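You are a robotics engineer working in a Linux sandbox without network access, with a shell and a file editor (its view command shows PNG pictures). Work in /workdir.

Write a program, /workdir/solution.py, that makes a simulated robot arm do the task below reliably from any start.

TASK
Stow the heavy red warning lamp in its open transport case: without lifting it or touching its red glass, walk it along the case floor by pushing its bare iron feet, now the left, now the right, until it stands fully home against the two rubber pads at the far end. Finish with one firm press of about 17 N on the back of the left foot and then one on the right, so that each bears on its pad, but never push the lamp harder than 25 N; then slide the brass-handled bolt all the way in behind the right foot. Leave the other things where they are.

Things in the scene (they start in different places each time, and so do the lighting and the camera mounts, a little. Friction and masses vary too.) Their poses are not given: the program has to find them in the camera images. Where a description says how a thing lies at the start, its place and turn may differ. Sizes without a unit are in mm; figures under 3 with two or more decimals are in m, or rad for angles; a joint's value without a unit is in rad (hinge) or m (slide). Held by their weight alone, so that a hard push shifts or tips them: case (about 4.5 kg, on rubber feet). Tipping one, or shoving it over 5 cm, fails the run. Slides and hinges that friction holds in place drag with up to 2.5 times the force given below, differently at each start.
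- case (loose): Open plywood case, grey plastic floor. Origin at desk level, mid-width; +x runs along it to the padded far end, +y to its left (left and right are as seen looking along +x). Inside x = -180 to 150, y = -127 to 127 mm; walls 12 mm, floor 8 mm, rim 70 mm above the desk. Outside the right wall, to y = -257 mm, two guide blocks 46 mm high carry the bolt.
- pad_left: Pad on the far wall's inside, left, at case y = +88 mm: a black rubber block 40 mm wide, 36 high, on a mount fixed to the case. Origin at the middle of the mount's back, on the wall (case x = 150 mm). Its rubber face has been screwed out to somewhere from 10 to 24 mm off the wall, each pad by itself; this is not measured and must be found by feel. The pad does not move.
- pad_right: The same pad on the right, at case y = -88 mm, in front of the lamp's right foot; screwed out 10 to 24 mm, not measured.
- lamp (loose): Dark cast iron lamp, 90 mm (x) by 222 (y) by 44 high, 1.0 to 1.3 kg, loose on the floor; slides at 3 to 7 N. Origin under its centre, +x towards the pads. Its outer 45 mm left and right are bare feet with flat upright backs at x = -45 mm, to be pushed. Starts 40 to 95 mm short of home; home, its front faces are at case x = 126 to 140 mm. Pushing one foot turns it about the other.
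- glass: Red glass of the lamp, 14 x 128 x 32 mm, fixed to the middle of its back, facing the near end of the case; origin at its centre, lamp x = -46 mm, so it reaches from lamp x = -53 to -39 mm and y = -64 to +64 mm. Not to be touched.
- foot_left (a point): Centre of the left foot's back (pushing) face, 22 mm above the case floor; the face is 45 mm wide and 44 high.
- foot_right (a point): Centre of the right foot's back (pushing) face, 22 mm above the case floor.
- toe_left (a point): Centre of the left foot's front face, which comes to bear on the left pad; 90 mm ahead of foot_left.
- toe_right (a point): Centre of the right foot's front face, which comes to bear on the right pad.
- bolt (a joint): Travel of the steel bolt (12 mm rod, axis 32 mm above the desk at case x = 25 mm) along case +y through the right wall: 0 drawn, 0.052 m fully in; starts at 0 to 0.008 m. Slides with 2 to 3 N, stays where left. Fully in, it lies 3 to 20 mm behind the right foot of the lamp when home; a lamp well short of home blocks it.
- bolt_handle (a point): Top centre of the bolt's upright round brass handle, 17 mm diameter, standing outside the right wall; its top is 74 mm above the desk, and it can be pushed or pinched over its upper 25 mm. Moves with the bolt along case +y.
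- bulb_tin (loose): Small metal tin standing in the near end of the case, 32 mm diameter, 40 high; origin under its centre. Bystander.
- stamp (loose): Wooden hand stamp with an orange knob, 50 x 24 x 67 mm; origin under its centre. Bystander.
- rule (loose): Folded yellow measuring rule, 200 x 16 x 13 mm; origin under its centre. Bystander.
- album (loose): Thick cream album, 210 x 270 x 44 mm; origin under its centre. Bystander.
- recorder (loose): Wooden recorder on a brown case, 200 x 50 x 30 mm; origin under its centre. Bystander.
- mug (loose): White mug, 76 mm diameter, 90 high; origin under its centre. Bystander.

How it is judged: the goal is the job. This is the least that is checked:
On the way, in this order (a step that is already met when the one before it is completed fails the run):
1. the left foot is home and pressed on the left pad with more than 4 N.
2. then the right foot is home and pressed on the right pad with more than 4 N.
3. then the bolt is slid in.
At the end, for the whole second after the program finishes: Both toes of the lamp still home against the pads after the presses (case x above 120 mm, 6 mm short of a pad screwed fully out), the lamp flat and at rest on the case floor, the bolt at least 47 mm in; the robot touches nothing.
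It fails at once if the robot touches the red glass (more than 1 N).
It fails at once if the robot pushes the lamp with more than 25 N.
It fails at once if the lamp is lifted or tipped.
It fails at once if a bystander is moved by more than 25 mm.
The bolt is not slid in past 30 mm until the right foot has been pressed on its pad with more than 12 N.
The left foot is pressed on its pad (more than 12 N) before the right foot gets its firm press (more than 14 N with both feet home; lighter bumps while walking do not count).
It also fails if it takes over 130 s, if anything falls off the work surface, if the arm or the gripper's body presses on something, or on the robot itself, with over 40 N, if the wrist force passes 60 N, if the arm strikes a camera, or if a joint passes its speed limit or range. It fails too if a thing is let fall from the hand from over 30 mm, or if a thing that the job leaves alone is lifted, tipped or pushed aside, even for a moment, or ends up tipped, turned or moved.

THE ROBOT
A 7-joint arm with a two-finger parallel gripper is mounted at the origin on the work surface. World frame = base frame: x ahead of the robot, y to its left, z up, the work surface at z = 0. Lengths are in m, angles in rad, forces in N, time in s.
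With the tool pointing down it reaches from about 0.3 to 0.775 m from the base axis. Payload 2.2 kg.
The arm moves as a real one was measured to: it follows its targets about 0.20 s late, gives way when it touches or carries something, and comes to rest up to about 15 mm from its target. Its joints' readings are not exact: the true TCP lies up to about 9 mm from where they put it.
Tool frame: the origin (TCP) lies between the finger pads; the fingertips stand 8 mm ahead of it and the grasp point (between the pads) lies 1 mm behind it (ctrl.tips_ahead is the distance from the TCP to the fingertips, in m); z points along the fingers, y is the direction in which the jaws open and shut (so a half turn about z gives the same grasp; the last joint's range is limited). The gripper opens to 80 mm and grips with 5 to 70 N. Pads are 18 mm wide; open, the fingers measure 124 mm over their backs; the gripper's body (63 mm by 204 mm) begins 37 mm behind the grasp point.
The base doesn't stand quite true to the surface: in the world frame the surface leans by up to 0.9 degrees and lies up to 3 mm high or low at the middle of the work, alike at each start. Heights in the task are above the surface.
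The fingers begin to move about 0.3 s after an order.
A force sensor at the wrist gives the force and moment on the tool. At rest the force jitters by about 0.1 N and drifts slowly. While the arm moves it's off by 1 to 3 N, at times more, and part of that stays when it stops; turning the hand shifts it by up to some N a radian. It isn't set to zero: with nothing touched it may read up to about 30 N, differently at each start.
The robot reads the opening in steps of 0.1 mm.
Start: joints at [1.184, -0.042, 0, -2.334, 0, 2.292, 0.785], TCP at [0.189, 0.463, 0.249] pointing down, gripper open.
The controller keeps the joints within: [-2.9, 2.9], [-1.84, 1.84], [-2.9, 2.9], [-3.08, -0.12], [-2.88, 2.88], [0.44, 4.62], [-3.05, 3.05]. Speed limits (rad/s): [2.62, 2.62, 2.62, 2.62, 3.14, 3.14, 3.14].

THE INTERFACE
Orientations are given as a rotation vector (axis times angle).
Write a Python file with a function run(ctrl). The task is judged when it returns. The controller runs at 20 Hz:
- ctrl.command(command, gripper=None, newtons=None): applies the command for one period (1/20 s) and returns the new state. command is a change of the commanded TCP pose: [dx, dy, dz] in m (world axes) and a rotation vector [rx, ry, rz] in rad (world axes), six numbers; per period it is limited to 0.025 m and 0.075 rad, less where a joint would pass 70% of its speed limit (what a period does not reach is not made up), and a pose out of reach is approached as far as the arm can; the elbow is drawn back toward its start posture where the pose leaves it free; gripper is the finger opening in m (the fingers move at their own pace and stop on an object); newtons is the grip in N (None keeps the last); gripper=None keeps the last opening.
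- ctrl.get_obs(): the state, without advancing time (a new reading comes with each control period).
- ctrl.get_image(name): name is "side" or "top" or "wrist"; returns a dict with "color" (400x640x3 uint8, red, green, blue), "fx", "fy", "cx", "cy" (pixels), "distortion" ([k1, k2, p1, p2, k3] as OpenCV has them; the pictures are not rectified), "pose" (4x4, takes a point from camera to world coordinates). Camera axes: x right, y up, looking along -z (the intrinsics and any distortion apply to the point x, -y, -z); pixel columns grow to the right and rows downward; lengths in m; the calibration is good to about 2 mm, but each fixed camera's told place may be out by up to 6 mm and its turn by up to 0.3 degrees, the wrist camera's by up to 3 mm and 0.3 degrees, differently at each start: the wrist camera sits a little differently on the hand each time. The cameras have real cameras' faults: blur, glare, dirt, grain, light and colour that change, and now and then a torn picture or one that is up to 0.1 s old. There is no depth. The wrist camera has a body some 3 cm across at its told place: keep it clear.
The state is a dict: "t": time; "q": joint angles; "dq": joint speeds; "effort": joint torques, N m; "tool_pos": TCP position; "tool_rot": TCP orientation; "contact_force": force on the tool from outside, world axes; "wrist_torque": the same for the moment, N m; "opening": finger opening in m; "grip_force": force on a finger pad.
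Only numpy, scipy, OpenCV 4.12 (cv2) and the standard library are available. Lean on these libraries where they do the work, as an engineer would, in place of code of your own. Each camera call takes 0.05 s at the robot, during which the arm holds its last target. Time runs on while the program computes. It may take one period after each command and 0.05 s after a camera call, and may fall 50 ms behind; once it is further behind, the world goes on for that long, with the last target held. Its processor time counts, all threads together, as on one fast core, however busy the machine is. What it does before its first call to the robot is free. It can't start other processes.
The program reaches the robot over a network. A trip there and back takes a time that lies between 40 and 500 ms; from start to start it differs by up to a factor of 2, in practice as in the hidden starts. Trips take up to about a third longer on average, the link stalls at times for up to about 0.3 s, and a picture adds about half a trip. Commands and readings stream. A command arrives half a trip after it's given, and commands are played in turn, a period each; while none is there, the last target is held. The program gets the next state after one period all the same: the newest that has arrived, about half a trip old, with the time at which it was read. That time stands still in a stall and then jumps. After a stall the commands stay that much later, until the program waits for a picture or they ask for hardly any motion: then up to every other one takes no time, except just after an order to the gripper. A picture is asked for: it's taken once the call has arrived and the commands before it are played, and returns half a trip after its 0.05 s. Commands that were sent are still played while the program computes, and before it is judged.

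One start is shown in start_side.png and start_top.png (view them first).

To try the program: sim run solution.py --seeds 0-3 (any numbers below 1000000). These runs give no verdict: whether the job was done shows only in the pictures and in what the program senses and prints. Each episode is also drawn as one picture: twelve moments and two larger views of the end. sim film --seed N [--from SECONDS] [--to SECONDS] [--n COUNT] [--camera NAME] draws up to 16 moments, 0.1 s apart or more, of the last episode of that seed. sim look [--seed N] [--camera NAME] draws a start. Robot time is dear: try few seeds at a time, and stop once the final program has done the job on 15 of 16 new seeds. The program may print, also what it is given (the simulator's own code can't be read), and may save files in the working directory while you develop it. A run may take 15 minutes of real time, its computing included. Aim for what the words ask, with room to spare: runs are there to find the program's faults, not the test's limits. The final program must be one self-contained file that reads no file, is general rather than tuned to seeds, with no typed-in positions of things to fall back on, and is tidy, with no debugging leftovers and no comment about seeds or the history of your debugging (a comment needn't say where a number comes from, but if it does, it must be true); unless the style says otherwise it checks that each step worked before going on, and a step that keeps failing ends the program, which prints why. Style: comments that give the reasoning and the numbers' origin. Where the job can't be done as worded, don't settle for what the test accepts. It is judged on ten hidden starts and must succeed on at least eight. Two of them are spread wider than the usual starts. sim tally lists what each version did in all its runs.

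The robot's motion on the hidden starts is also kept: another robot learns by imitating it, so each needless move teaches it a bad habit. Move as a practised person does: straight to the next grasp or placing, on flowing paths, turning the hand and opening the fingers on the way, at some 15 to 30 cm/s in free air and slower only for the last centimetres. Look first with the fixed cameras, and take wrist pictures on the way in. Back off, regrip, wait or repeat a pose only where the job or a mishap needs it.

View /workdir/start_side.png

View /workdir/start_top.png

```bash
cd /workdir; ls -la; sim --help; sim run --help; sim look --help; sim film --help; python3 -V; nproc
```

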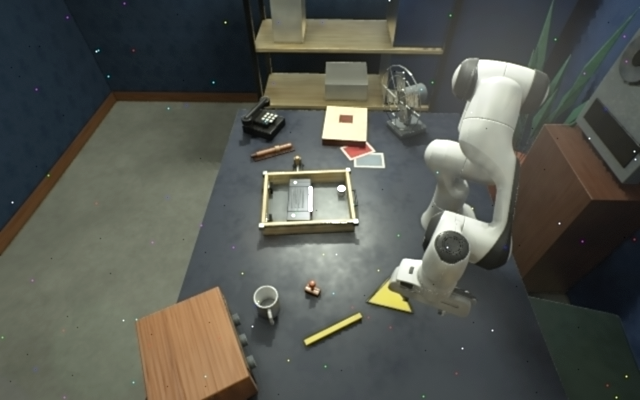

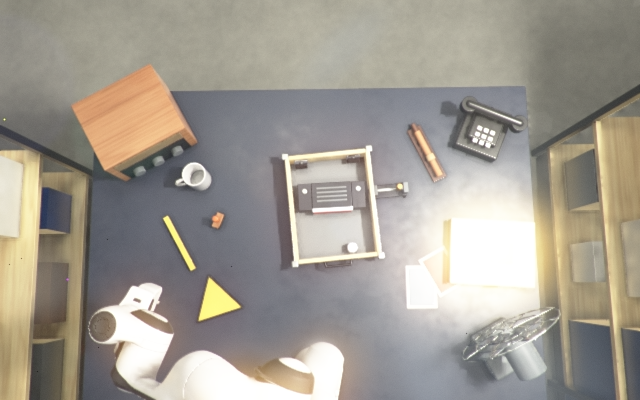

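```text
total 596
drwxr-xr-x  3 agent agent   4096 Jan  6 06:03 .
drwxr-xr-x 23 root  root    4096 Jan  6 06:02 ..
drwxr-xr-x  2 agent agent   4096 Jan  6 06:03 pics
-rw-r--r--  1 agent agent 288498 Jan  1  1970 start_side.png
-rw-r--r--  1 agent agent 304652 Jan  1  1970 start_top.png
usage: sim [-h] {run,look,film,tally} ...

positional arguments:
  {run,look,film,tally}

options:
  -h, --help            show this help message and exit
usage: sim run [-h] [--seeds SEEDS] [--film] program

positional arguments:
  program

options:
  -h, --help     show this help message and exit
  --seeds SEEDS
  --film
usage: sim look [-h] [--seed SEED] [--camera CAMERA]

options:
  -h, --help       show this help message and exit
  --seed SEED
  --camera CAMERA
usage: sim film [-h] [--seed SEED] [--from START] [--to STOP] [--n N]
                [--camera CAMERA]

options:
  -h, --help       show this help message and exit
  --seed SEED
  --from START
  --to STOP
  --n N
  --camera CAMERA
Python 3.13.15
4
```

```bash
cd /workdir; for s in 0 1 2 3 4 5; do sim look --seed $s --camera top; done; sim look --seed 0 --camera wrist; sim look --seed 0; ls -la pics; sim tally; python3 -c "import cv2,scipy,numpy;print(cv2.__version__,scipy.__version__,numpy.__version__)"; pip list 2>/dev/null
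```

```text
picture: /workdir/pics/look_1.png
picture: /workdir/pics/look_2.png
picture: /workdir/pics/look_3.png
picture: /workdir/pics/look_4.png
picture: /workdir/pics/look_5.png
picture: /workdir/pics/look_6.png
picture: /workdir/pics/look_7.png
picture: /workdir/pics/look_8.png
total 2612
drwxr-xr-x 2 agent agent   4096 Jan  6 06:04 .
drwxr-xr-x 3 agent agent   4096 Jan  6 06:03 ..
-rw-r--r-- 1 agent agent 308925 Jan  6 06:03 look_1.png
-rw-r--r-- 1 agent agent 321103 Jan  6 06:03 look_2.png
-rw-r--r-- 1 agent agent 448499 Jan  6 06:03 look_3.png
-rw-r--r-- 1 agent agent 350664 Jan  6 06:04 look_4.png
-rw-r--r-- 1 agent agent 326285 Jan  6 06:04 look_5.png
-rw-r--r-- 1 agent agent 310145 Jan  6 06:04 look_6.png
-rw-r--r-- 1 agent agent 294709 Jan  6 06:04 look_7.png
-rw-r--r-- 1 agent agent 293795 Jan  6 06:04 look_8.png
no runs yet
4.12.0 1.16.1 2.3.5
```

```bash
cd /workdir; python3 -c "
import cv2,numpy as np
I=[cv2.imread(f'pics/look_{i}.png') for i in range(1,9)]
print([i.shape for i in I])
cv2.imwrite('m.png',np.vstack([np.hstack(I[i:i+2]) for i in (0,2,4,6)]))"
```

View /workdir/m.png

```text
[(400, 640, 3), (400, 640, 3), (400, 640, 3), (400, 640, 3), (400, 640, 3), (400, 640, 3), (400, 640, 3), (400, 640, 3)]
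```

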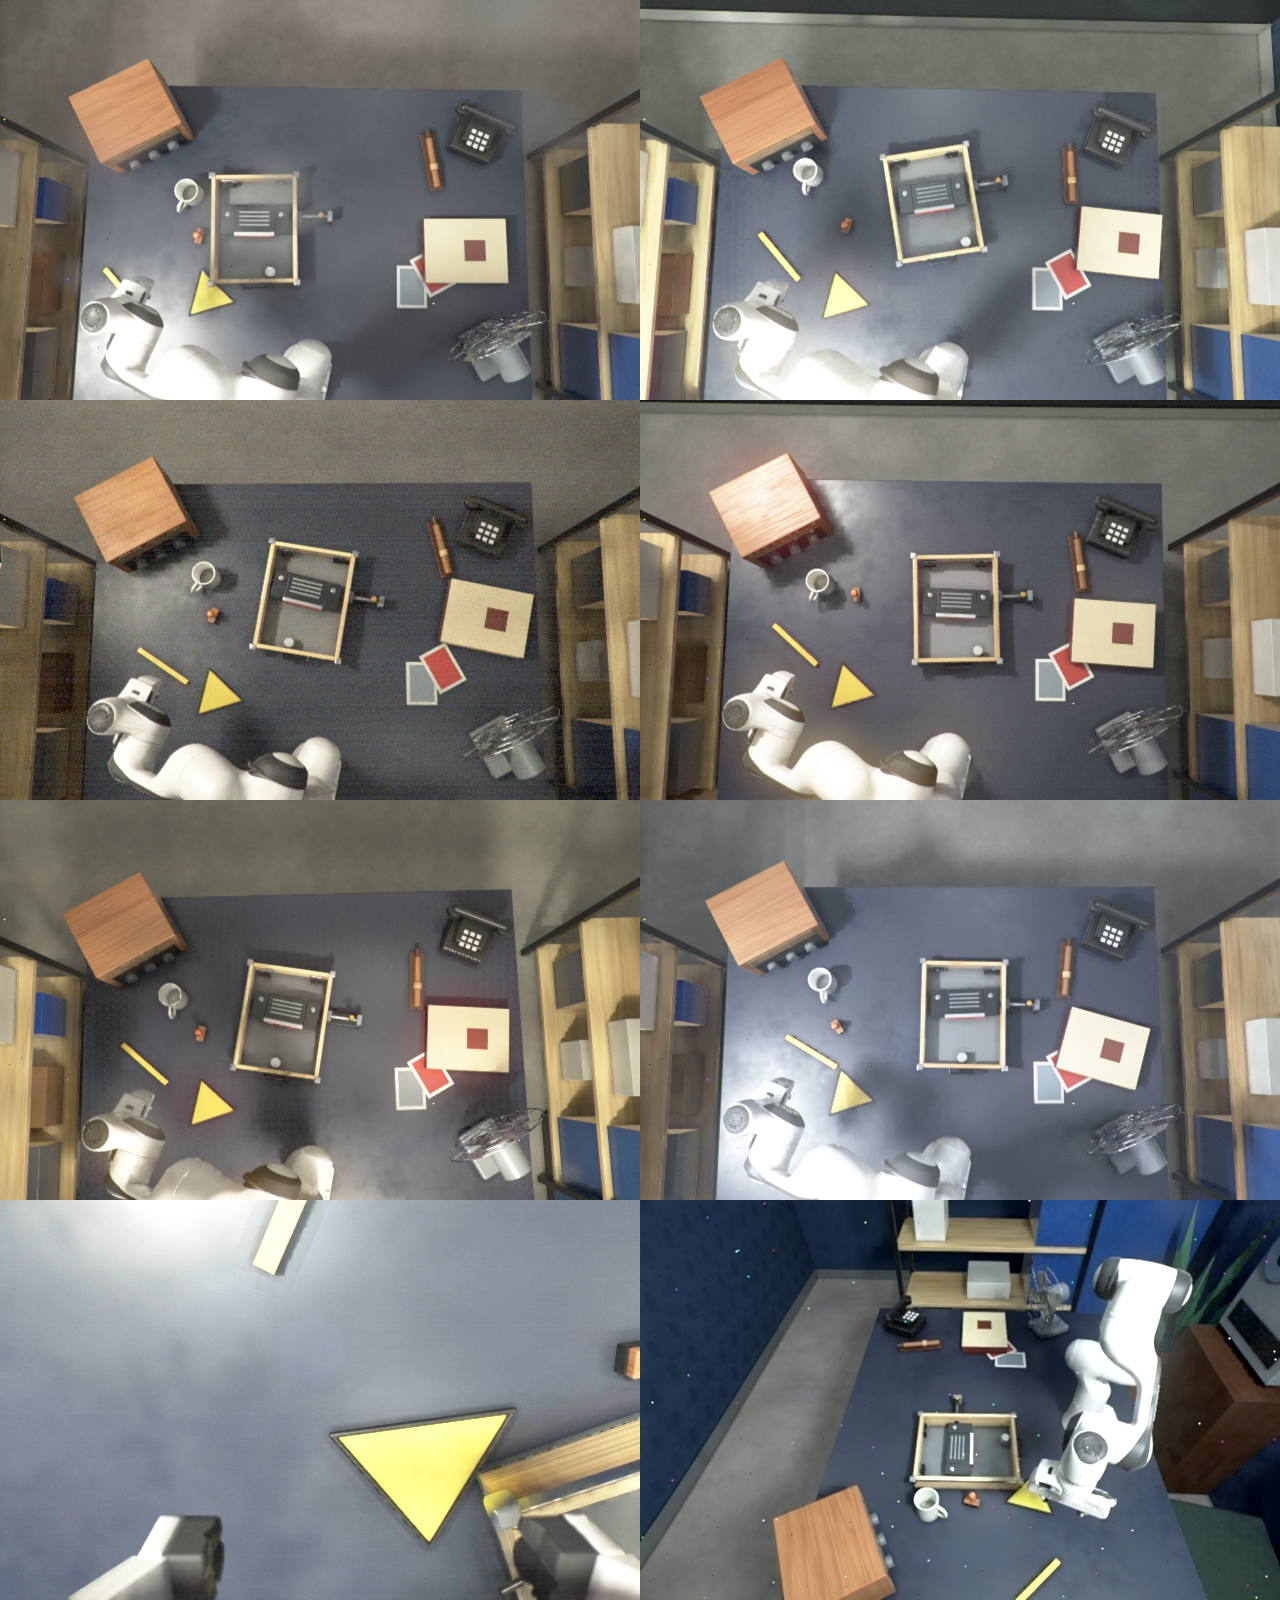

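```bash
cd /workdir; mkdir -p d; cat > probe.py <<'E'
import numpy as np, pickle, time
from scipy.spatial.transform import Rotation as R
def run(ctrl):
    log=[];ims=[]
    o=ctrl.get_obs(); print(o, ctrl.tips_ahead, [a for a in dir(ctrl) if a[0]!='_'])
    def pic(n):
        t0=ctrl.get_obs()['t']; im=ctrl.get_image(n); ims.append((n,im,ctrl.get_obs())); print(n,t0,ctrl.get_obs()['t'],list(im))
    for n in('top','side','wrist'): pic(n)
    S=dict(p=np.array(o['tool_pos']),r=R.from_rotvec(o['tool_rot']))
    def go(p,yaw,T,g=None,hold=20):
        r=R.from_euler('z',yaw)*R.from_euler('x',np.pi); p0=S['p'].copy(); dr=(r*S['r'].inv()).as_rotvec(); n=int(T*20); s0=0
        for i in range(1,n+hold+1):
            u=min(1,i/n); s=u**3*(10-15*u+6*u*u)
            d=(np.array(p)-p0)*(s-s0); S['p']=S['p']+d
            ob=ctrl.command(np.r_[d,dr*(s-s0)],gripper=g); s0=s; log.append((S['p'].copy(),ob))
        S['r']=r
        print(p,np.round(ob['tool_pos']-S['p'],4),np.round((R.from_rotvec(ob['tool_rot'])*r.inv()).as_rotvec(),3),np.round(ob['contact_force'],2))
    go([.42,.1,.27],0,2.2,0.0); pic('wrist'); pic('top'); pic('side')
    go([.42,.1,.17],0,1); pic('wrist')
    go([.42,.18,.11],0,1); pic('wrist')
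    go([.48,-.1,.12],0,1.5); pic('wrist')
    go([.48,0.02,.2],1.57,2); pic('wrist');pic('side')
    pickle.dump((log,ims),open('d/probe.pkl','wb'))
E
sim run probe.py --seeds 0
python3 -c "
import pickle,cv2,numpy as np
np.set_printoptions(precision=4,suppress=True)
from scipy.spatial.transform import Rotation as R
log,ims=pickle.load(open('d/probe.pkl','rb'))
for n,im,o in ims:
    print(n,{k:v for k,v in im.items() if k not in('color','pose')})
    T=np.eye(4);T[:3,:3]=R.from_rotvec(o['tool_rot']).as_matrix();T[:3,3]=o['tool_pos']
    print(np.linalg.inv(T)@im['pose'] if n=='wrist' else im['pose'])
I=[im['color'][...,::-1] for n,im,o in ims[3:]]
cv2.imwrite('m.png',np.vstack([np.hstack(I[i:i+2]) for i in (0,2,4,6)]))"
```

View /workdir/m.png

```text
seed 0: ran (19.62 s)
  peaks (forces smoothed over 0.04 s; joint_speed as a share of its limit): {'wrist_N': 1.41, 'joint_speed': 0.38}
  printed:
    {'t': 0.0, 'q': array([ 1.18389804e+00, -4.23009205e-02,  1.03650509e-04, -2.33389682e+00,
           -1.45330290e-07,  2.29229462e+00,  7.85403856e-01]), 'dq': array([-0.00300648, -0.00125991, -0.00231574, -0.00015464,  0.00126809,
            0.0048346 ,  0.00049188]), 'effort': array([-1.54295435e-01, -2.67125887e+01, -1.85474646e-01,  2.05850996e+01,
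            4.69118091e-01,  2.22405037e+00,  7.49445900e-03]), 'tool_pos': array([0.18866799, 0.46320051, 0.24961364]), 'tool_rot': array([-2.60666015e+00, -1.75285487e+00, -9.14589181e-04]), 'contact_force': array([  5.13304406,   9.81301   , -16.43342939]), 'wrist_torque': array([ 0.24343561, -0.31322433, -0.11256723]), 'grip_force': 0.0, 'opening': 0.08046} 0.008 ['MotionError', 'command', 'get_image', 'get_obs', 'tips_ahead']
    top 0.0 0.3417 ['color', 'fx', 'fy', 'cx', 'cy', 'distortion', 'pose']
    side 0.3417 0.875 ['color', 'fx', 'fy', 'cx', 'cy', 'distortion', 'pose']
    wrist 0.875 1.35 ['color', 'fx', 'fy', 'cx', 'cy', 'distortion', 'pose']
    [0.42, 0.1, 0.27] [-0.0032 -0.0012 -0.0028] [ 0.002 -0.01   0.016] [  6.59   8.63 -16.68]
    wrist 4.5667 5.0917 ['color', 'fx', 'fy', 'cx', 'cy', 'distortion', 'pose']
    top 5.0917 5.575 ['color', 'fx', 'fy', 'cx', 'cy', 'distortion', 'pose']
    side 5.575 6.0667 ['color', 'fx', 'fy', 'cx', 'cy', 'distortion', 'pose']
    [0.42, 0.1, 0.17] [-0.0019 -0.0016 -0.0007] [-0.022  0.012 -0.004] [  6.79   8.85 -16.75]
    wrist 8.0583 8.5833 ['color', 'fx', 'fy', 'cx', 'cy', 'distortion', 'pose']
    [0.42, 0.18, 0.11] [-0.004  -0.0062  0.0008] [-0.015  0.009  0.022] [  6.49   8.46 -16.51]
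    wrist 10.5833 11.1 ['color', 'fx', 'fy', 'cx', 'cy', 'distortion', 'pose']
    [0.48, -0.1, 0.12] [-0.0034  0.001  -0.    ] [-0.014 -0.008 -0.002] [  5.97   8.43 -16.56]
    wrist 13.6 14.1167 ['color', 'fx', 'fy', 'cx', 'cy', 'distortion', 'pose']
    [0.48, 0.02, 0.2] [ 0.0016  0.0021 -0.0068] [ 0.012 -0.007 -0.02 ] [  4.49   9.89 -16.39]
    wrist 17.1333 17.6833 ['color', 'fx', 'fy', 'cx', 'cy', 'distortion', 'pose']
    side 17.6833 18.175 ['color', 'fx', 'fy', 'cx', 'cy', 'distortion', 'pose']
seed 0 drawn, picture: /workdir/pics/film_1_0.png
1 run
top {'fx': 493.22222222222223, 'fy': 493.22222222222223, 'cx': 314.9444444444444, 'cy': 219.16666666666666, 'distortion': array([0.0107, 0.    , 0.    , 0.    , 0.    ])}
[[ 0.011   0.9939 -0.1095  0.2965]
 [-0.9999  0.0104 -0.0066 -0.0447]
 [-0.0054  0.1096  0.994   1.6736]
 [ 0.      0.      0.      1.    ]]
side {'fx': 355.35555555555555, 'fy': 355.35555555555555, 'cx': 319.5, 'cy': 199.5, 'distortion': array([-0.05,  0.06,  0.  ,  0.  ,  0.  ])}
[[-0.9988  0.0388 -0.0315  0.4318]
 [-0.0499 -0.7585  0.6497  0.8639]
 [ 0.0013  0.6505  0.7595  1.1226]
 [ 0.      0.      0.      1.    ]]
wrist {'fx': 406.28888888888895, 'fy': 406.28888888888895, 'cx': 309.5333333333333, 'cy': 193.04999999999998, 'distortion': array([0., 0., 0., 0., 0.])}
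[[ 0.0007  0.9425  0.3343  0.0725]
 [ 1.     -0.001   0.0007 -0.0149]
 [ 0.0009  0.3343 -0.9425 -0.0851]
 [ 0.      0.      0.      1.    ]]
wrist {'fx': 406.28888888888895, 'fy': 406.28888888888895, 'cx': 309.5333333333333, 'cy': 193.04999999999998, 'distortion': array([0., 0., 0., 0., 0.])}
[[ 0.0011  0.9422  0.335   0.0725]
 [ 1.     -0.0025  0.0038 -0.0151]
 [ 0.0044  0.335  -0.9422 -0.0851]
 [ 0.      0.      0.      1.    ]]
top {'fx': 493.22222222222223, 'fy': 493.22222222222223, 'cx': 314.9444444444444, 'cy': 219.16666666666666, 'distortion': array([0.0107, 0.    , 0.    , 0.    , 0.    ])}
[[ 0.011   0.9939 -0.1095  0.2965]
 [-0.9999  0.0104 -0.0066 -0.0447]
 [-0.0054  0.1096  0.994   1.6736]
 [ 0.      0.      0.      1.    ]]
side {'fx': 355.35555555555555, 'fy': 355.35555555555555, 'cx': 319.5, 'cy': 199.5, 'distortion': array([-0.05,  0.06,  0.  ,  0.  ,  0.  ])}
[[-0.9988  0.0388 -0.0315  0.4318]
 [-0.0499 -0.7585  0.6497  0.8639]
 [ 0.0013  0.6505  0.7595  1.1226]
 [ 0.      0.      0.      1.    ]]
wrist {'fx': 406.28888888888895, 'fy': 406.28888888888895, 'cx': 309.5333333333333, 'cy': 193.04999999999998, 'distortion': array([0., 0., 0., 0., 0.])}
[[ 0.0007  0.9425  0.3343  0.0725]
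 [ 1.     -0.001   0.0007 -0.015 ]
 [ 0.0009  0.3343 -0.9425 -0.085 ]
 [ 0.      0.      0.      1.    ]]
wrist {'fx': 406.28888888888895, 'fy': 406.28888888888895, 'cx': 309.5333333333333, 'cy': 193.04999999999998, 'distortion': array([0., 0., 0., 0., 0.])}
[[ 0.0007  0.9425  0.3343  0.0725]
 [ 1.     -0.001   0.0007 -0.0149]
 [ 0.0009  0.3343 -0.9425 -0.0851]
 [ 0.      0.      0.      1.    ]]
wrist {'fx': 406.28888888888895, 'fy': 406.28888888888895, 'cx': 309.5333333333333, 'cy': 193.04999999999998, 'distortion': array([0., 0., 0., 0., 0.])}
[[ 0.001   0.9424  0.3345  0.0725]
 [ 1.     -0.0009 -0.0007 -0.015 ]
 [-0.0003  0.3345 -0.9424 -0.0851]
 [ 0.      0.      0.      1.    ]]
wrist {'fx': 406.28888888888895, 'fy': 406.28888888888895, 'cx': 309.5333333333333, 'cy': 193.04999999999998, 'distortion': array([0., 0., 0., 0., 0.])}
[[ 0.0006  0.9425  0.3343  0.0725]
 [ 1.     -0.0009  0.0007 -0.0149]
 [ 0.0009  0.3343 -0.9425 -0.0851]
 [ 0.      0.      0.      1.    ]]
side {'fx': 355.35555555555555, 'fy': 355.35555555555555, 'cx': 319.5, 'cy': 199.5, 'distortion': array([-0.05,  0.06,  0.  ,  0.  ,  0.  ])}
[[-0.9988  0.0388 -0.0315  0.4318]
 [-0.0499 -0.7585  0.6497  0.8639]
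 [ 0.0013  0.6505  0.7595  1.1226]
 [ 0.      0.      0.      1.    ]]
```

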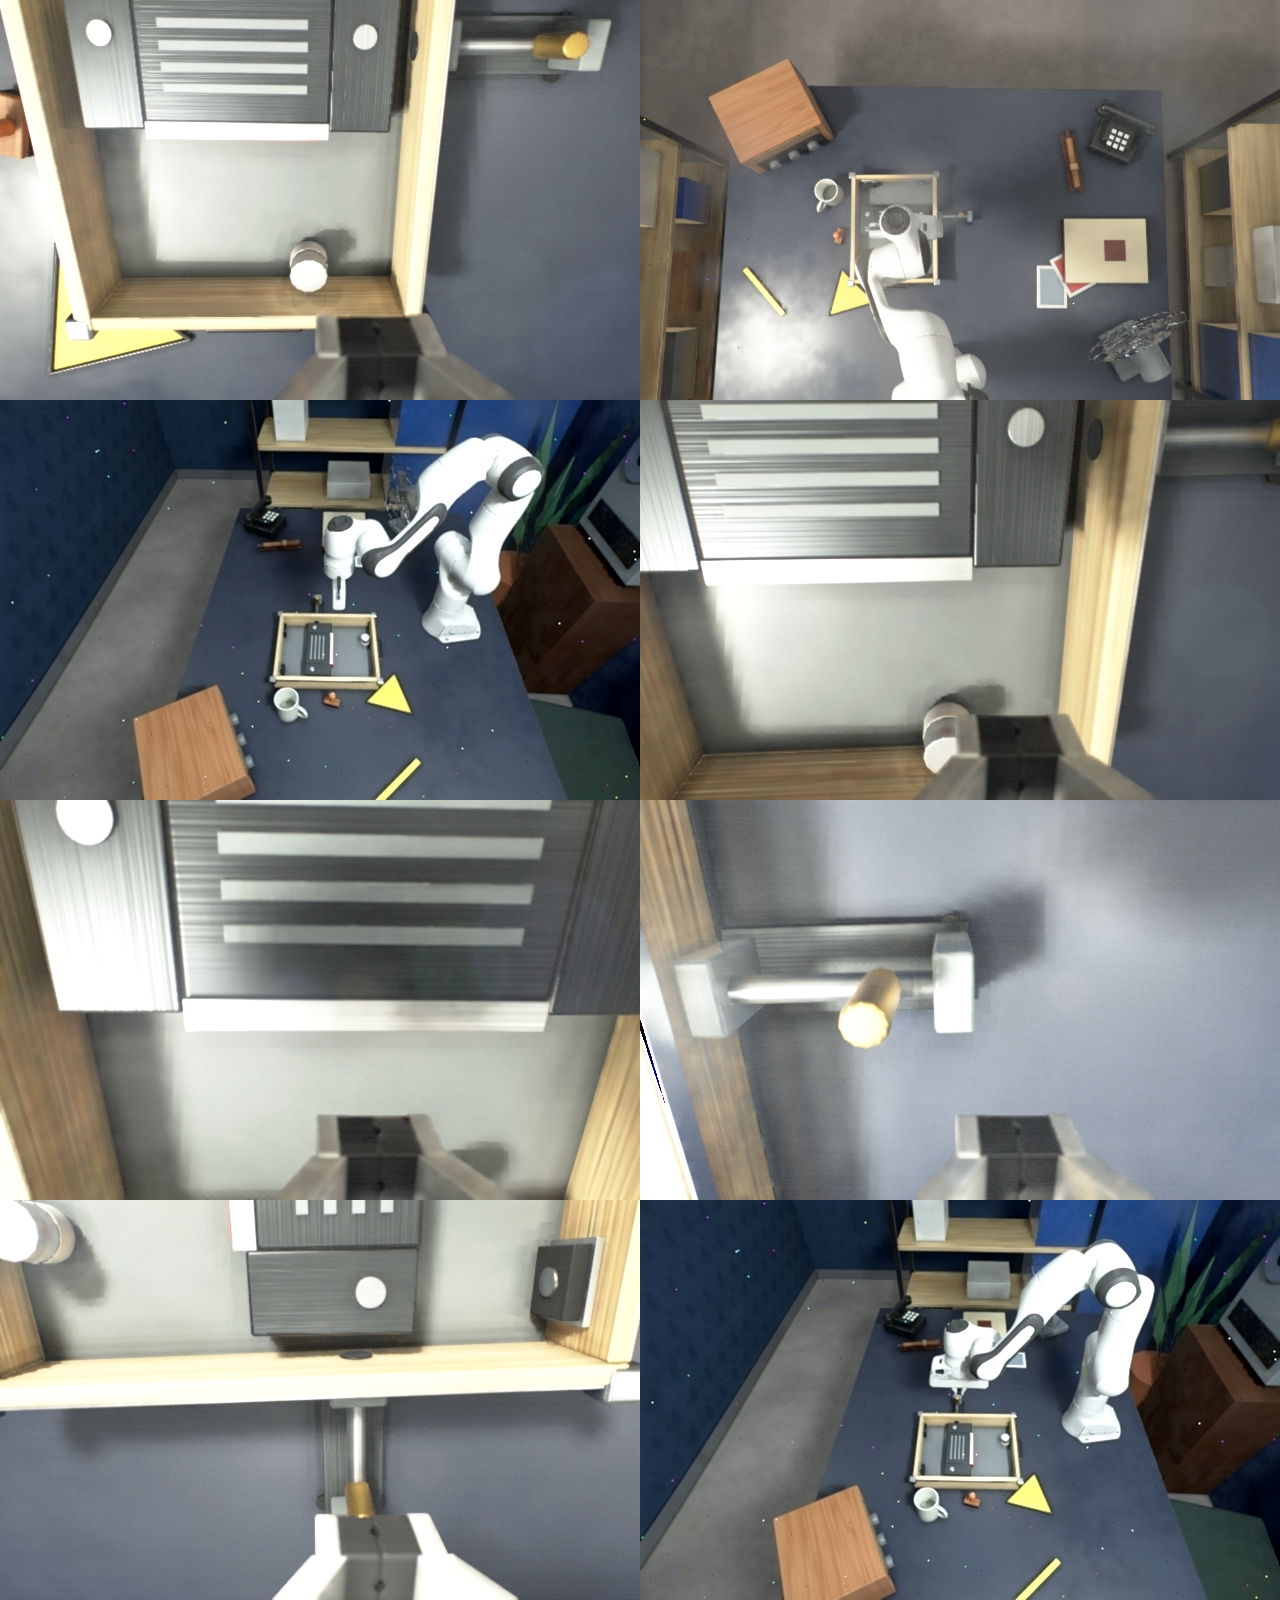

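```bash
cd /workdir; cat > rect.py <<'E'
import pickle,cv2,numpy as np
log,ims=pickle.load(open('d/probe.pkl','rb'))
def proj(im,P):
    T=im['pose'];c=(P-T[:3,3])@T[:3,:3]
    return np.stack([im['cx']+im['fx']*c[...,0]/-c[...,2],im['cy']+im['fy']*c[...,1]/c[...,2]],-1)
def rect(im,z,x0,x1,y0,y1,s):
    X,Y=np.meshgrid(np.arange(x1,x0,-s),np.arange(y1,y0,-s),indexing='ij')
    uv=proj(im,np.stack([X,Y,X*0+z],-1)).astype('f4')
    return cv2.remap(im['color'][...,::-1],uv,None,cv2.INTER_CUBIC)
from scipy.optimize import least_squares
def tri(obs):
    r=least_squares(lambda p:np.concatenate([proj(ims[i][1],p)-np.array(u) for i,u in obs]),[.45,.1,.05]);print(r.x.round(4),r.fun.round(1))
tri([(3,(98.5,32.5)),(7,(85,19))]);tri([(3,(365,37)),(6,(386,26)),(9,(371,92))]);tri([(3,(365,37)),(6,(386,26))])
tri([(3,(575,45)),(8,(224,225))]);tri([(3,(84,127)),(7,(58,210))]);tri([(3,(390,131)),(6,(422,166))]);tri([(3,(164,94)),(6,(83,116)),(7,(224,143))])
tri([(3,(147,138)),(6,(67,186)),(7,(186,230))])
cv2.imwrite('m.png',np.hstack([rect(ims[i][1],.052,.37,.57,-.03,.27,.0004)[:,:] for i in(3,6)]))
cv2.imwrite('m.png',np.vstack([np.hstack([rect(ims[i][1],.052,.37,.57,-.03,.27,.0004) for i in p]) for p in((3,6),(7,9))]))
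E
python3 rect.py
```

View /workdir/m.png

```text
[ 0.5373  0.7213 -0.8956] [-3.5  0.3  3.  -0.3]
[0.4999 0.0753 0.0559] [-0.4  0.5  2.1 -2.4 -2.8 -2.2]
[0.5001 0.0724 0.0365] [ 0.   1.4 -0.  -0.9]
[ 0.4951 -0.0557  0.0811] [ 1.3  2.6 -0.7 -1.4]
[0.44   0.2651 0.0797] [-2.  -0.4  0.9  0.2]
[0.4363 0.0559 0.0649] [-2.   1.7  1.3 -1.2]
[0.4585 0.2172 0.0603] [-3.4  2.7 -0.1  3.5  1.7 -3.8]
[0.4256 0.2322 0.0603] [-2.4  4.5 -1.7  0.1  2.4 -2.2]
```

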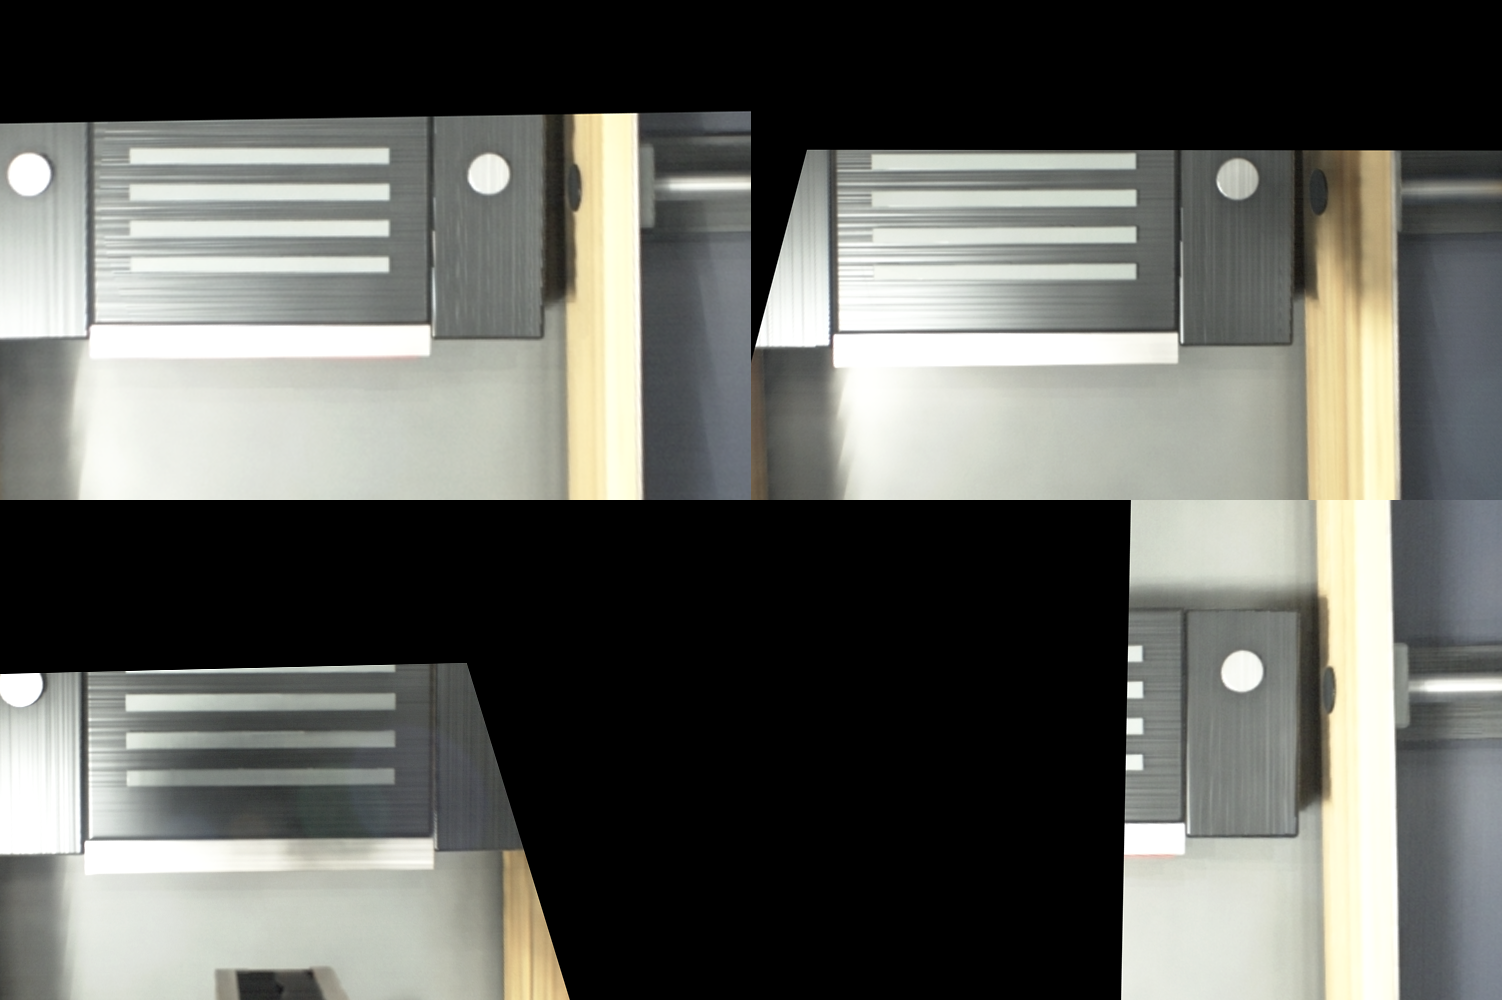

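```bash
cd /workdir; python3 -c "
import pickle,numpy as np
np.set_printoptions(precision=1,suppress=True,linewidth=200)
log,ims=pickle.load(open('d/probe.pkl','rb'))
for i,(c,o) in enumerate(log):
  if i%3==0: print(i,round(o['t'],3),c*1e3,(o['tool_pos']-c)*1e3,(o['tool_pos']-log[max(0,i-11)][0])*1e3,o['contact_force'],round(o['opening'],4))
"
```

View /workdir/pics/film_1_0.png

```text
0 1.417 [188.7 463.2 249.6] [-0.  0. -0.] [-0.  0. -0.] [  5.1   9.8 -16.4] 0.0805
3 1.567 [190.2 460.8 249.7] [-1.5  2.4 -0.1] [-0.  0. -0.] [  5.2   9.7 -16.5] 0.0805
6 1.725 [195.9 451.8 250.3] [-7.2 11.4 -0.6] [-0.  0. -0.] [  5.1   9.9 -16.5] 0.0805
9 1.867 [207.4 433.8 251.3] [-18.7  29.4  -1.7] [-0.  0. -0.] [  5.2   9.8 -16.4] 0.0805
12 2.0 [225.  406.1 252.8] [-36.1  56.9  -3.2] [ 0.1  0.2 -0. ] [  5.    9.9 -16.3] 0.0794
15 2.167 [248.1 370.  254.8] [-54.8  90.   -6.6] [ 1.8  1.2 -1.6] [  4.2  10.5 -16.8] 0.0648
18 2.283 [275.1 327.5 257.2] [-74.8 125.7 -11. ] [ 1.3  6.3 -4.3] [  5.3  11.7 -16.1] 0.0532
21 2.467 [304.3 281.6 259.8] [-84.4 148.4 -14.7] [ 7.3  4.4 -6.6] [  4.7  11.2 -16.5] 0.0348
24 2.625 [333.5 235.7 262.4] [-89.3 161.8 -15.5] [12.1  2.6 -6.6] [  5.4   9.9 -16.7] 0.019
27 2.775 [360.6 193.2 264.8] [-88.1 164.1 -15.1] [15.8  1.  -5.9] [  7.   11.3 -19. ] 0.004
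30 2.917 [383.7 157.1 266.8] [-82.5 156.3 -14.2] [16.4  1.  -5.4] [  7.8   9.7 -17. ] 0.0004
33 3.067 [401.3 129.4 268.3] [-70.8 134.9 -12.3] [16.3 -1.8 -4.6] [  5.9  10.5 -16. ] 0.0004
36 3.217 [412.8 111.4 269.4] [-55.7 106.1  -9.8] [14.2 -3.6 -3.6] [  5.5   6.9 -15.4] 0.0004
39 3.342 [418.5 102.4 269.9] [-42.6  80.1  -8.3] [ 7.   2.1 -3.9] [  7.1   7.  -17.1] 0.0004
42 3.517 [420. 100. 270.] [-26.3  42.5  -8. ] [ 3.5 -4.3 -5.4] [  7.5   8.9 -17.9] 0.0004
45 3.675 [420. 100. 270.] [-15.   18.7  -4.7] [-0.8 -3.6 -3.5] [  5.5   7.5 -16.5] 0.0004
48 3.825 [420. 100. 270.] [-8.   5.9 -2.3] [-3.3 -1.5 -1.9] [  7.5   7.9 -16.2] 0.0004
51 3.975 [420. 100. 270.] [-4.5  0.2 -2.1] [-3.8 -0.9 -2.1] [  6.3   8.2 -16.6] 0.0004
54 4.125 [420. 100. 270.] [-3.5 -0.7 -2.7] [-3.5 -0.7 -2.7] [  6.4   8.4 -16.6] 0.0004
57 4.275 [420. 100. 270.] [-3.4 -0.3 -2.9] [-3.4 -0.3 -2.9] [  6.6   8.8 -16.4] 0.0004
60 4.425 [420. 100. 270.] [-3.4 -0.6 -2.9] [-3.4 -0.6 -2.9] [  6.1   8.7 -16.8] 0.0004
63 4.567 [420. 100. 270.] [-3.2 -1.2 -2.8] [-3.2 -1.2 -2.8] [  6.6   8.6 -16.7] 0.0004
66 6.208 [420.  100.  267.3] [-2.8 -2.7  0. ] [-2.8 -2.7 -2.6] [  6.2   8.5 -16.6] 0.0004
69 6.367 [420.  100.  253.7] [-2.8 -2.7 13.7] [-2.8 -2.7 -2.6] [  6.2   8.5 -16.6] 0.0004
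72 6.508 [420.  100.  229.3] [-2.8 -2.7 38. ] [-2.8 -2.7 -2.6] [  5.9   8.4 -16.5] 0.0004
75 6.667 [420.  100.  201.7] [-2.9 -2.8 64.8] [-2.9 -2.8 -3.3] [  6.7   8.5 -16.3] 0.0004
78 6.775 [420.  100.  180.4] [-3.4 -3.  83.1] [-3.4 -3.  -0.7] [  5.7   8.2 -16.4] 0.0004
81 6.95 [420.  100.  170.9] [-1.9 -2.3 77.8] [-1.9 -2.3  2.2] [  6.1   8.5 -14.9] 0.0004
84 7.108 [420. 100. 170.] [-1.9 -1.5 51.6] [-1.9 -1.5  1.6] [  6.1   9.4 -15.6] 0.0004
87 7.267 [420. 100. 170.] [-2.8 -1.2 23.4] [-2.8 -1.2 -0.1] [  5.6   9.4 -17.3] 0.0004
90 7.4 [420. 100. 170.] [-2.7 -1.2  7.2] [-2.7 -1.2  1.4] [  6.2   8.9 -16.4] 0.0004
93 7.567 [420. 100. 170.] [-2.2 -1.5 -0.5] [-2.2 -1.5 -0.7] [  6.7   8.9 -17.1] 0.0004
96 7.717 [420. 100. 170.] [-2.  -1.6 -0.8] [-2.  -1.6 -0.8] [  6.8   8.9 -16.5] 0.0004
99 7.867 [420. 100. 170.] [-1.9 -1.6 -0.8] [-1.9 -1.6 -0.8] [  6.7   8.8 -16.6] 0.0004
102 7.992 [420. 100. 170.] [-1.9 -1.6 -0.7] [-1.9 -1.6 -0.7] [  6.6   8.7 -16.7] 0.0004
105 8.675 [420.  100.7 169.5] [-1.9 -2.3 -0.1] [-1.9 -1.6 -0.7] [  6.6   8.7 -16.7] 0.0004
108 8.833 [420.  108.3 163.8] [-1.9 -9.9  5.6] [-1.9 -1.6 -0.7] [  6.6   8.7 -16.5] 0.0004
111 8.983 [420.  125.4 151. ] [ -1.9 -27.   18.4] [-1.9 -1.6 -0.7] [  6.5   8.7 -16.4] 0.0004
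114 9.108 [420.  147.5 134.4] [ -1.9 -48.7  35. ] [-1.9 -1.3 -0.6] [  6.3   8.3 -16.6] 0.0004
117 9.283 [420.  167.  119.8] [ -1.9 -63.   48.3] [-1.9  1.8 -0.3] [  6.7   7.8 -15.9] 0.0004
120 9.433 [420.  177.9 111.6] [ -2.8 -62.5  48.8] [-2.8  2.3  0.2] [  6.5   8.7 -15.1] 0.0004
123 9.583 [420. 180. 110.] [ -5.5 -47.2  35.9] [-5.5  0.3  0.3] [  7.    8.2 -16.3] 0.0004
126 9.733 [420. 180. 110.] [ -7.7 -26.6  20. ] [-7.7 -1.2  1. ] [  6.4   8.9 -17. ] 0.0004
129 9.875 [420. 180. 110.] [ -7.9 -13.    8.6] [-7.9 -4.7  2.3] [  5.8   9.4 -16.8] 0.0004
132 10.0 [420. 180. 110.] [-6.6 -7.7  2.7] [-6.6 -7.   2.2] [  6.2   9.5 -17.3] 0.0004
135 10.158 [420. 180. 110.] [-4.9 -6.6  0.5] [-4.9 -6.6  0.5] [  6.6   9.  -16.8] 0.0004
138 10.333 [420. 180. 110.] [-4.1 -6.2  0.8] [-4.1 -6.2  0.8] [  6.6   8.7 -16.7] 0.0004
141 10.45 [420. 180. 110.] [-4.  -6.2  0.8] [-4.  -6.2  0.8] [  6.4   8.6 -16.5] 0.0004
144 11.15 [420.  179.9 110. ] [-4.  -6.1  0.8] [-4.  -6.2  0.8] [  6.4   8.6 -16.7] 0.0004
147 11.283 [421.2 174.6 110.2] [-5.1 -0.8  0.6] [-4.  -6.2  0.8] [  6.5   8.5 -16.6] 0.0004
150 11.45 [425.2 155.7 110.9] [-9.2 18.1 -0.1] [-4.  -6.2  0.8] [  6.3   8.6 -16.5] 0.0004
153 11.575 [432.6 121.2 112.1] [-16.6  52.6  -1.3] [-4.  -6.2  0.8] [  6.4   8.5 -16.5] 0.0004
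156 11.75 [442.6  74.6 113.8] [-26.1  98.1  -2.9] [-3.7 -6.6  0.8] [  6.4   8.4 -16.4] 0.0004
159 11.9 [453.7  22.6 115.6] [-33.  139.6  -4.8] [-1.4 -8.   0.5] [  6.6   9.3 -16.7] 0.0004
162 12.05 [464.3 -26.8 117.4] [-33.5 159.8  -6.5] [  3.5 -12.8  -0.4] [  6.3  10.3 -18.2] 0.0004
165 12.183 [472.7 -65.9 118.8] [-32.  161.2  -7.8] [  5.  -11.4  -1.6] [  7.5   8.9 -15.8] 0.0004
168 12.317 [477.9 -90.1 119.6] [-29.9 142.9  -8.4] [ 1.8 -4.6 -3.2] [  6.9   9.5 -17.3] 0.0004
171 12.5 [479.8 -99.3 120. ] [-22.3  89.1  -4.6] [  0.1 -15.5  -0.8] [  5.6  10.1 -17.2] 0.0004
174 12.633 [ 480. -100.  120.] [-16.   49.6  -0.2] [-3.4 -9.1  1.9] [  5.4   8.5 -15.3] 0.0004
177 12.792 [ 480. -100.  120.] [-10.1  16.5   2.4] [-4.9 -7.8  3.3] [  5.5   8.1 -16.6] 0.0004
180 12.95 [ 480. -100.  120.] [-6.1  1.2  2.2] [-4.9 -4.2  2.4] [  6.4   7.2 -15.9] 0.0004
183 13.083 [ 480. -100.  120.] [-4.5 -1.6  1.1] [-4.4 -1.7  1.1] [  7.    8.3 -16.2] 0.0004
186 13.242 [ 480. -100.  120.] [-3.7  0.1  0.2] [-3.7  0.1  0.2] [  6.4   8.6 -16.8] 0.0004
189 13.4 [ 480. -100.  120.] [-3.4  1.1  0. ] [-3.4  1.1  0. ] [  6.1   8.5 -16.5] 0.0004
192 13.542 [ 480. -100.  120.] [-3.4  1.   0. ] [-3.4  1.   0. ] [  5.9   8.6 -16.5] 0.0004
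195 14.225 [480.  -99.9 120.1] [-3.2  1.1 -0.3] [-3.2  1.2 -0.2] [  6.2   8.7 -16.5] 0.0004
198 14.383 [480.  -98.1 121.3] [-3.2 -0.7 -1.5] [-3.2  1.3 -0.2] [  6.1   8.5 -16.6] 0.0004
201 14.533 [480.  -93.  124.6] [-3.2 -5.6 -4.8] [-3.2  1.3 -0.2] [  6.3   8.5 -16.3] 0.0004
204 14.683 [480.  -84.2 130.5] [ -3.1 -14.1 -10.7] [-3.1  1.7 -0.2] [  6.1   8.6 -16.6] 0.0004
207 14.825 [480.  -71.8 138.8] [ -2.7 -25.1 -19. ] [-2.7  2.6 -0.5] [  5.8   8.6 -16.3] 0.0004
210 14.967 [480.  -56.6 148.9] [ -1.8 -36.8 -28.9] [-1.8  3.4 -2.1] [  5.8   8.4 -16. ] 0.0004
213 15.125 [480. -40. 160.] [  0.1 -45.6 -38.9] [ 0.1  5.  -5.2] [  5.6   8.8 -16.8] 0.0004
216 15.283 [480.  -23.4 171.1] [  2.  -49.7 -45. ] [ 2.   7.4 -7. ] [  6.4   9.2 -17.1] 0.0004
219 15.433 [480.   -8.2 181.2] [  3.8 -50.  -45.8] [ 3.8  8.8 -6.7] [  6.7   8.7 -17. ] 0.0004
222 15.558 [480.    4.2 189.5] [  4.9 -48.9 -44.5] [ 4.9  6.5 -7.6] [  6.1   7.9 -16.5] 0.0004
225 15.733 [480.   13.  195.4] [  5.3 -39.2 -36.4] [ 5.3  8.2 -4.7] [  7.6  10.1 -15.7] 0.0004
228 15.867 [480.   18.1 198.7] [  5.  -31.3 -29.8] [ 5.   4.9 -5.7] [  6.3  10.9 -17.3] 0.0004
231 16.008 [480.   19.9 199.9] [  4.2 -20.4 -21.9] [ 4.2  3.2 -6.2] [  4.1  10.2 -15. ] 0.0004
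234 16.183 [480.  20. 200.] [  3.   -8.2 -13.6] [ 3.   4.2 -5.3] [  4.7   9.6 -15.7] 0.0004
237 16.333 [480.  20. 200.] [ 2.2 -2.1 -9.2] [ 2.2  2.8 -5.9] [  4.8  10.  -16.3] 0.0004
240 16.483 [480.  20. 200.] [ 1.8  0.5 -7.1] [ 1.8  1.5 -6.4] [  4.9  10.  -16.7] 0.0004
243 16.617 [480.  20. 200.] [ 1.7  1.1 -6.8] [ 1.7  1.2 -6.8] [  4.5   9.9 -16.6] 0.0004
246 16.775 [480.  20. 200.] [ 1.6  1.4 -6.8] [ 1.6  1.4 -6.8] [  4.3  10.1 -16.6] 0.0004
249 16.933 [480.  20. 200.] [ 1.6  1.8 -6.8] [ 1.6  1.8 -6.8] [  4.7   9.7 -16.6] 0.0004
252 17.083 [480.  20. 200.] [ 1.6  2.1 -6.8] [ 1.6  2.1 -6.8] [  4.6   9.8 -16.3] 0.0004
```

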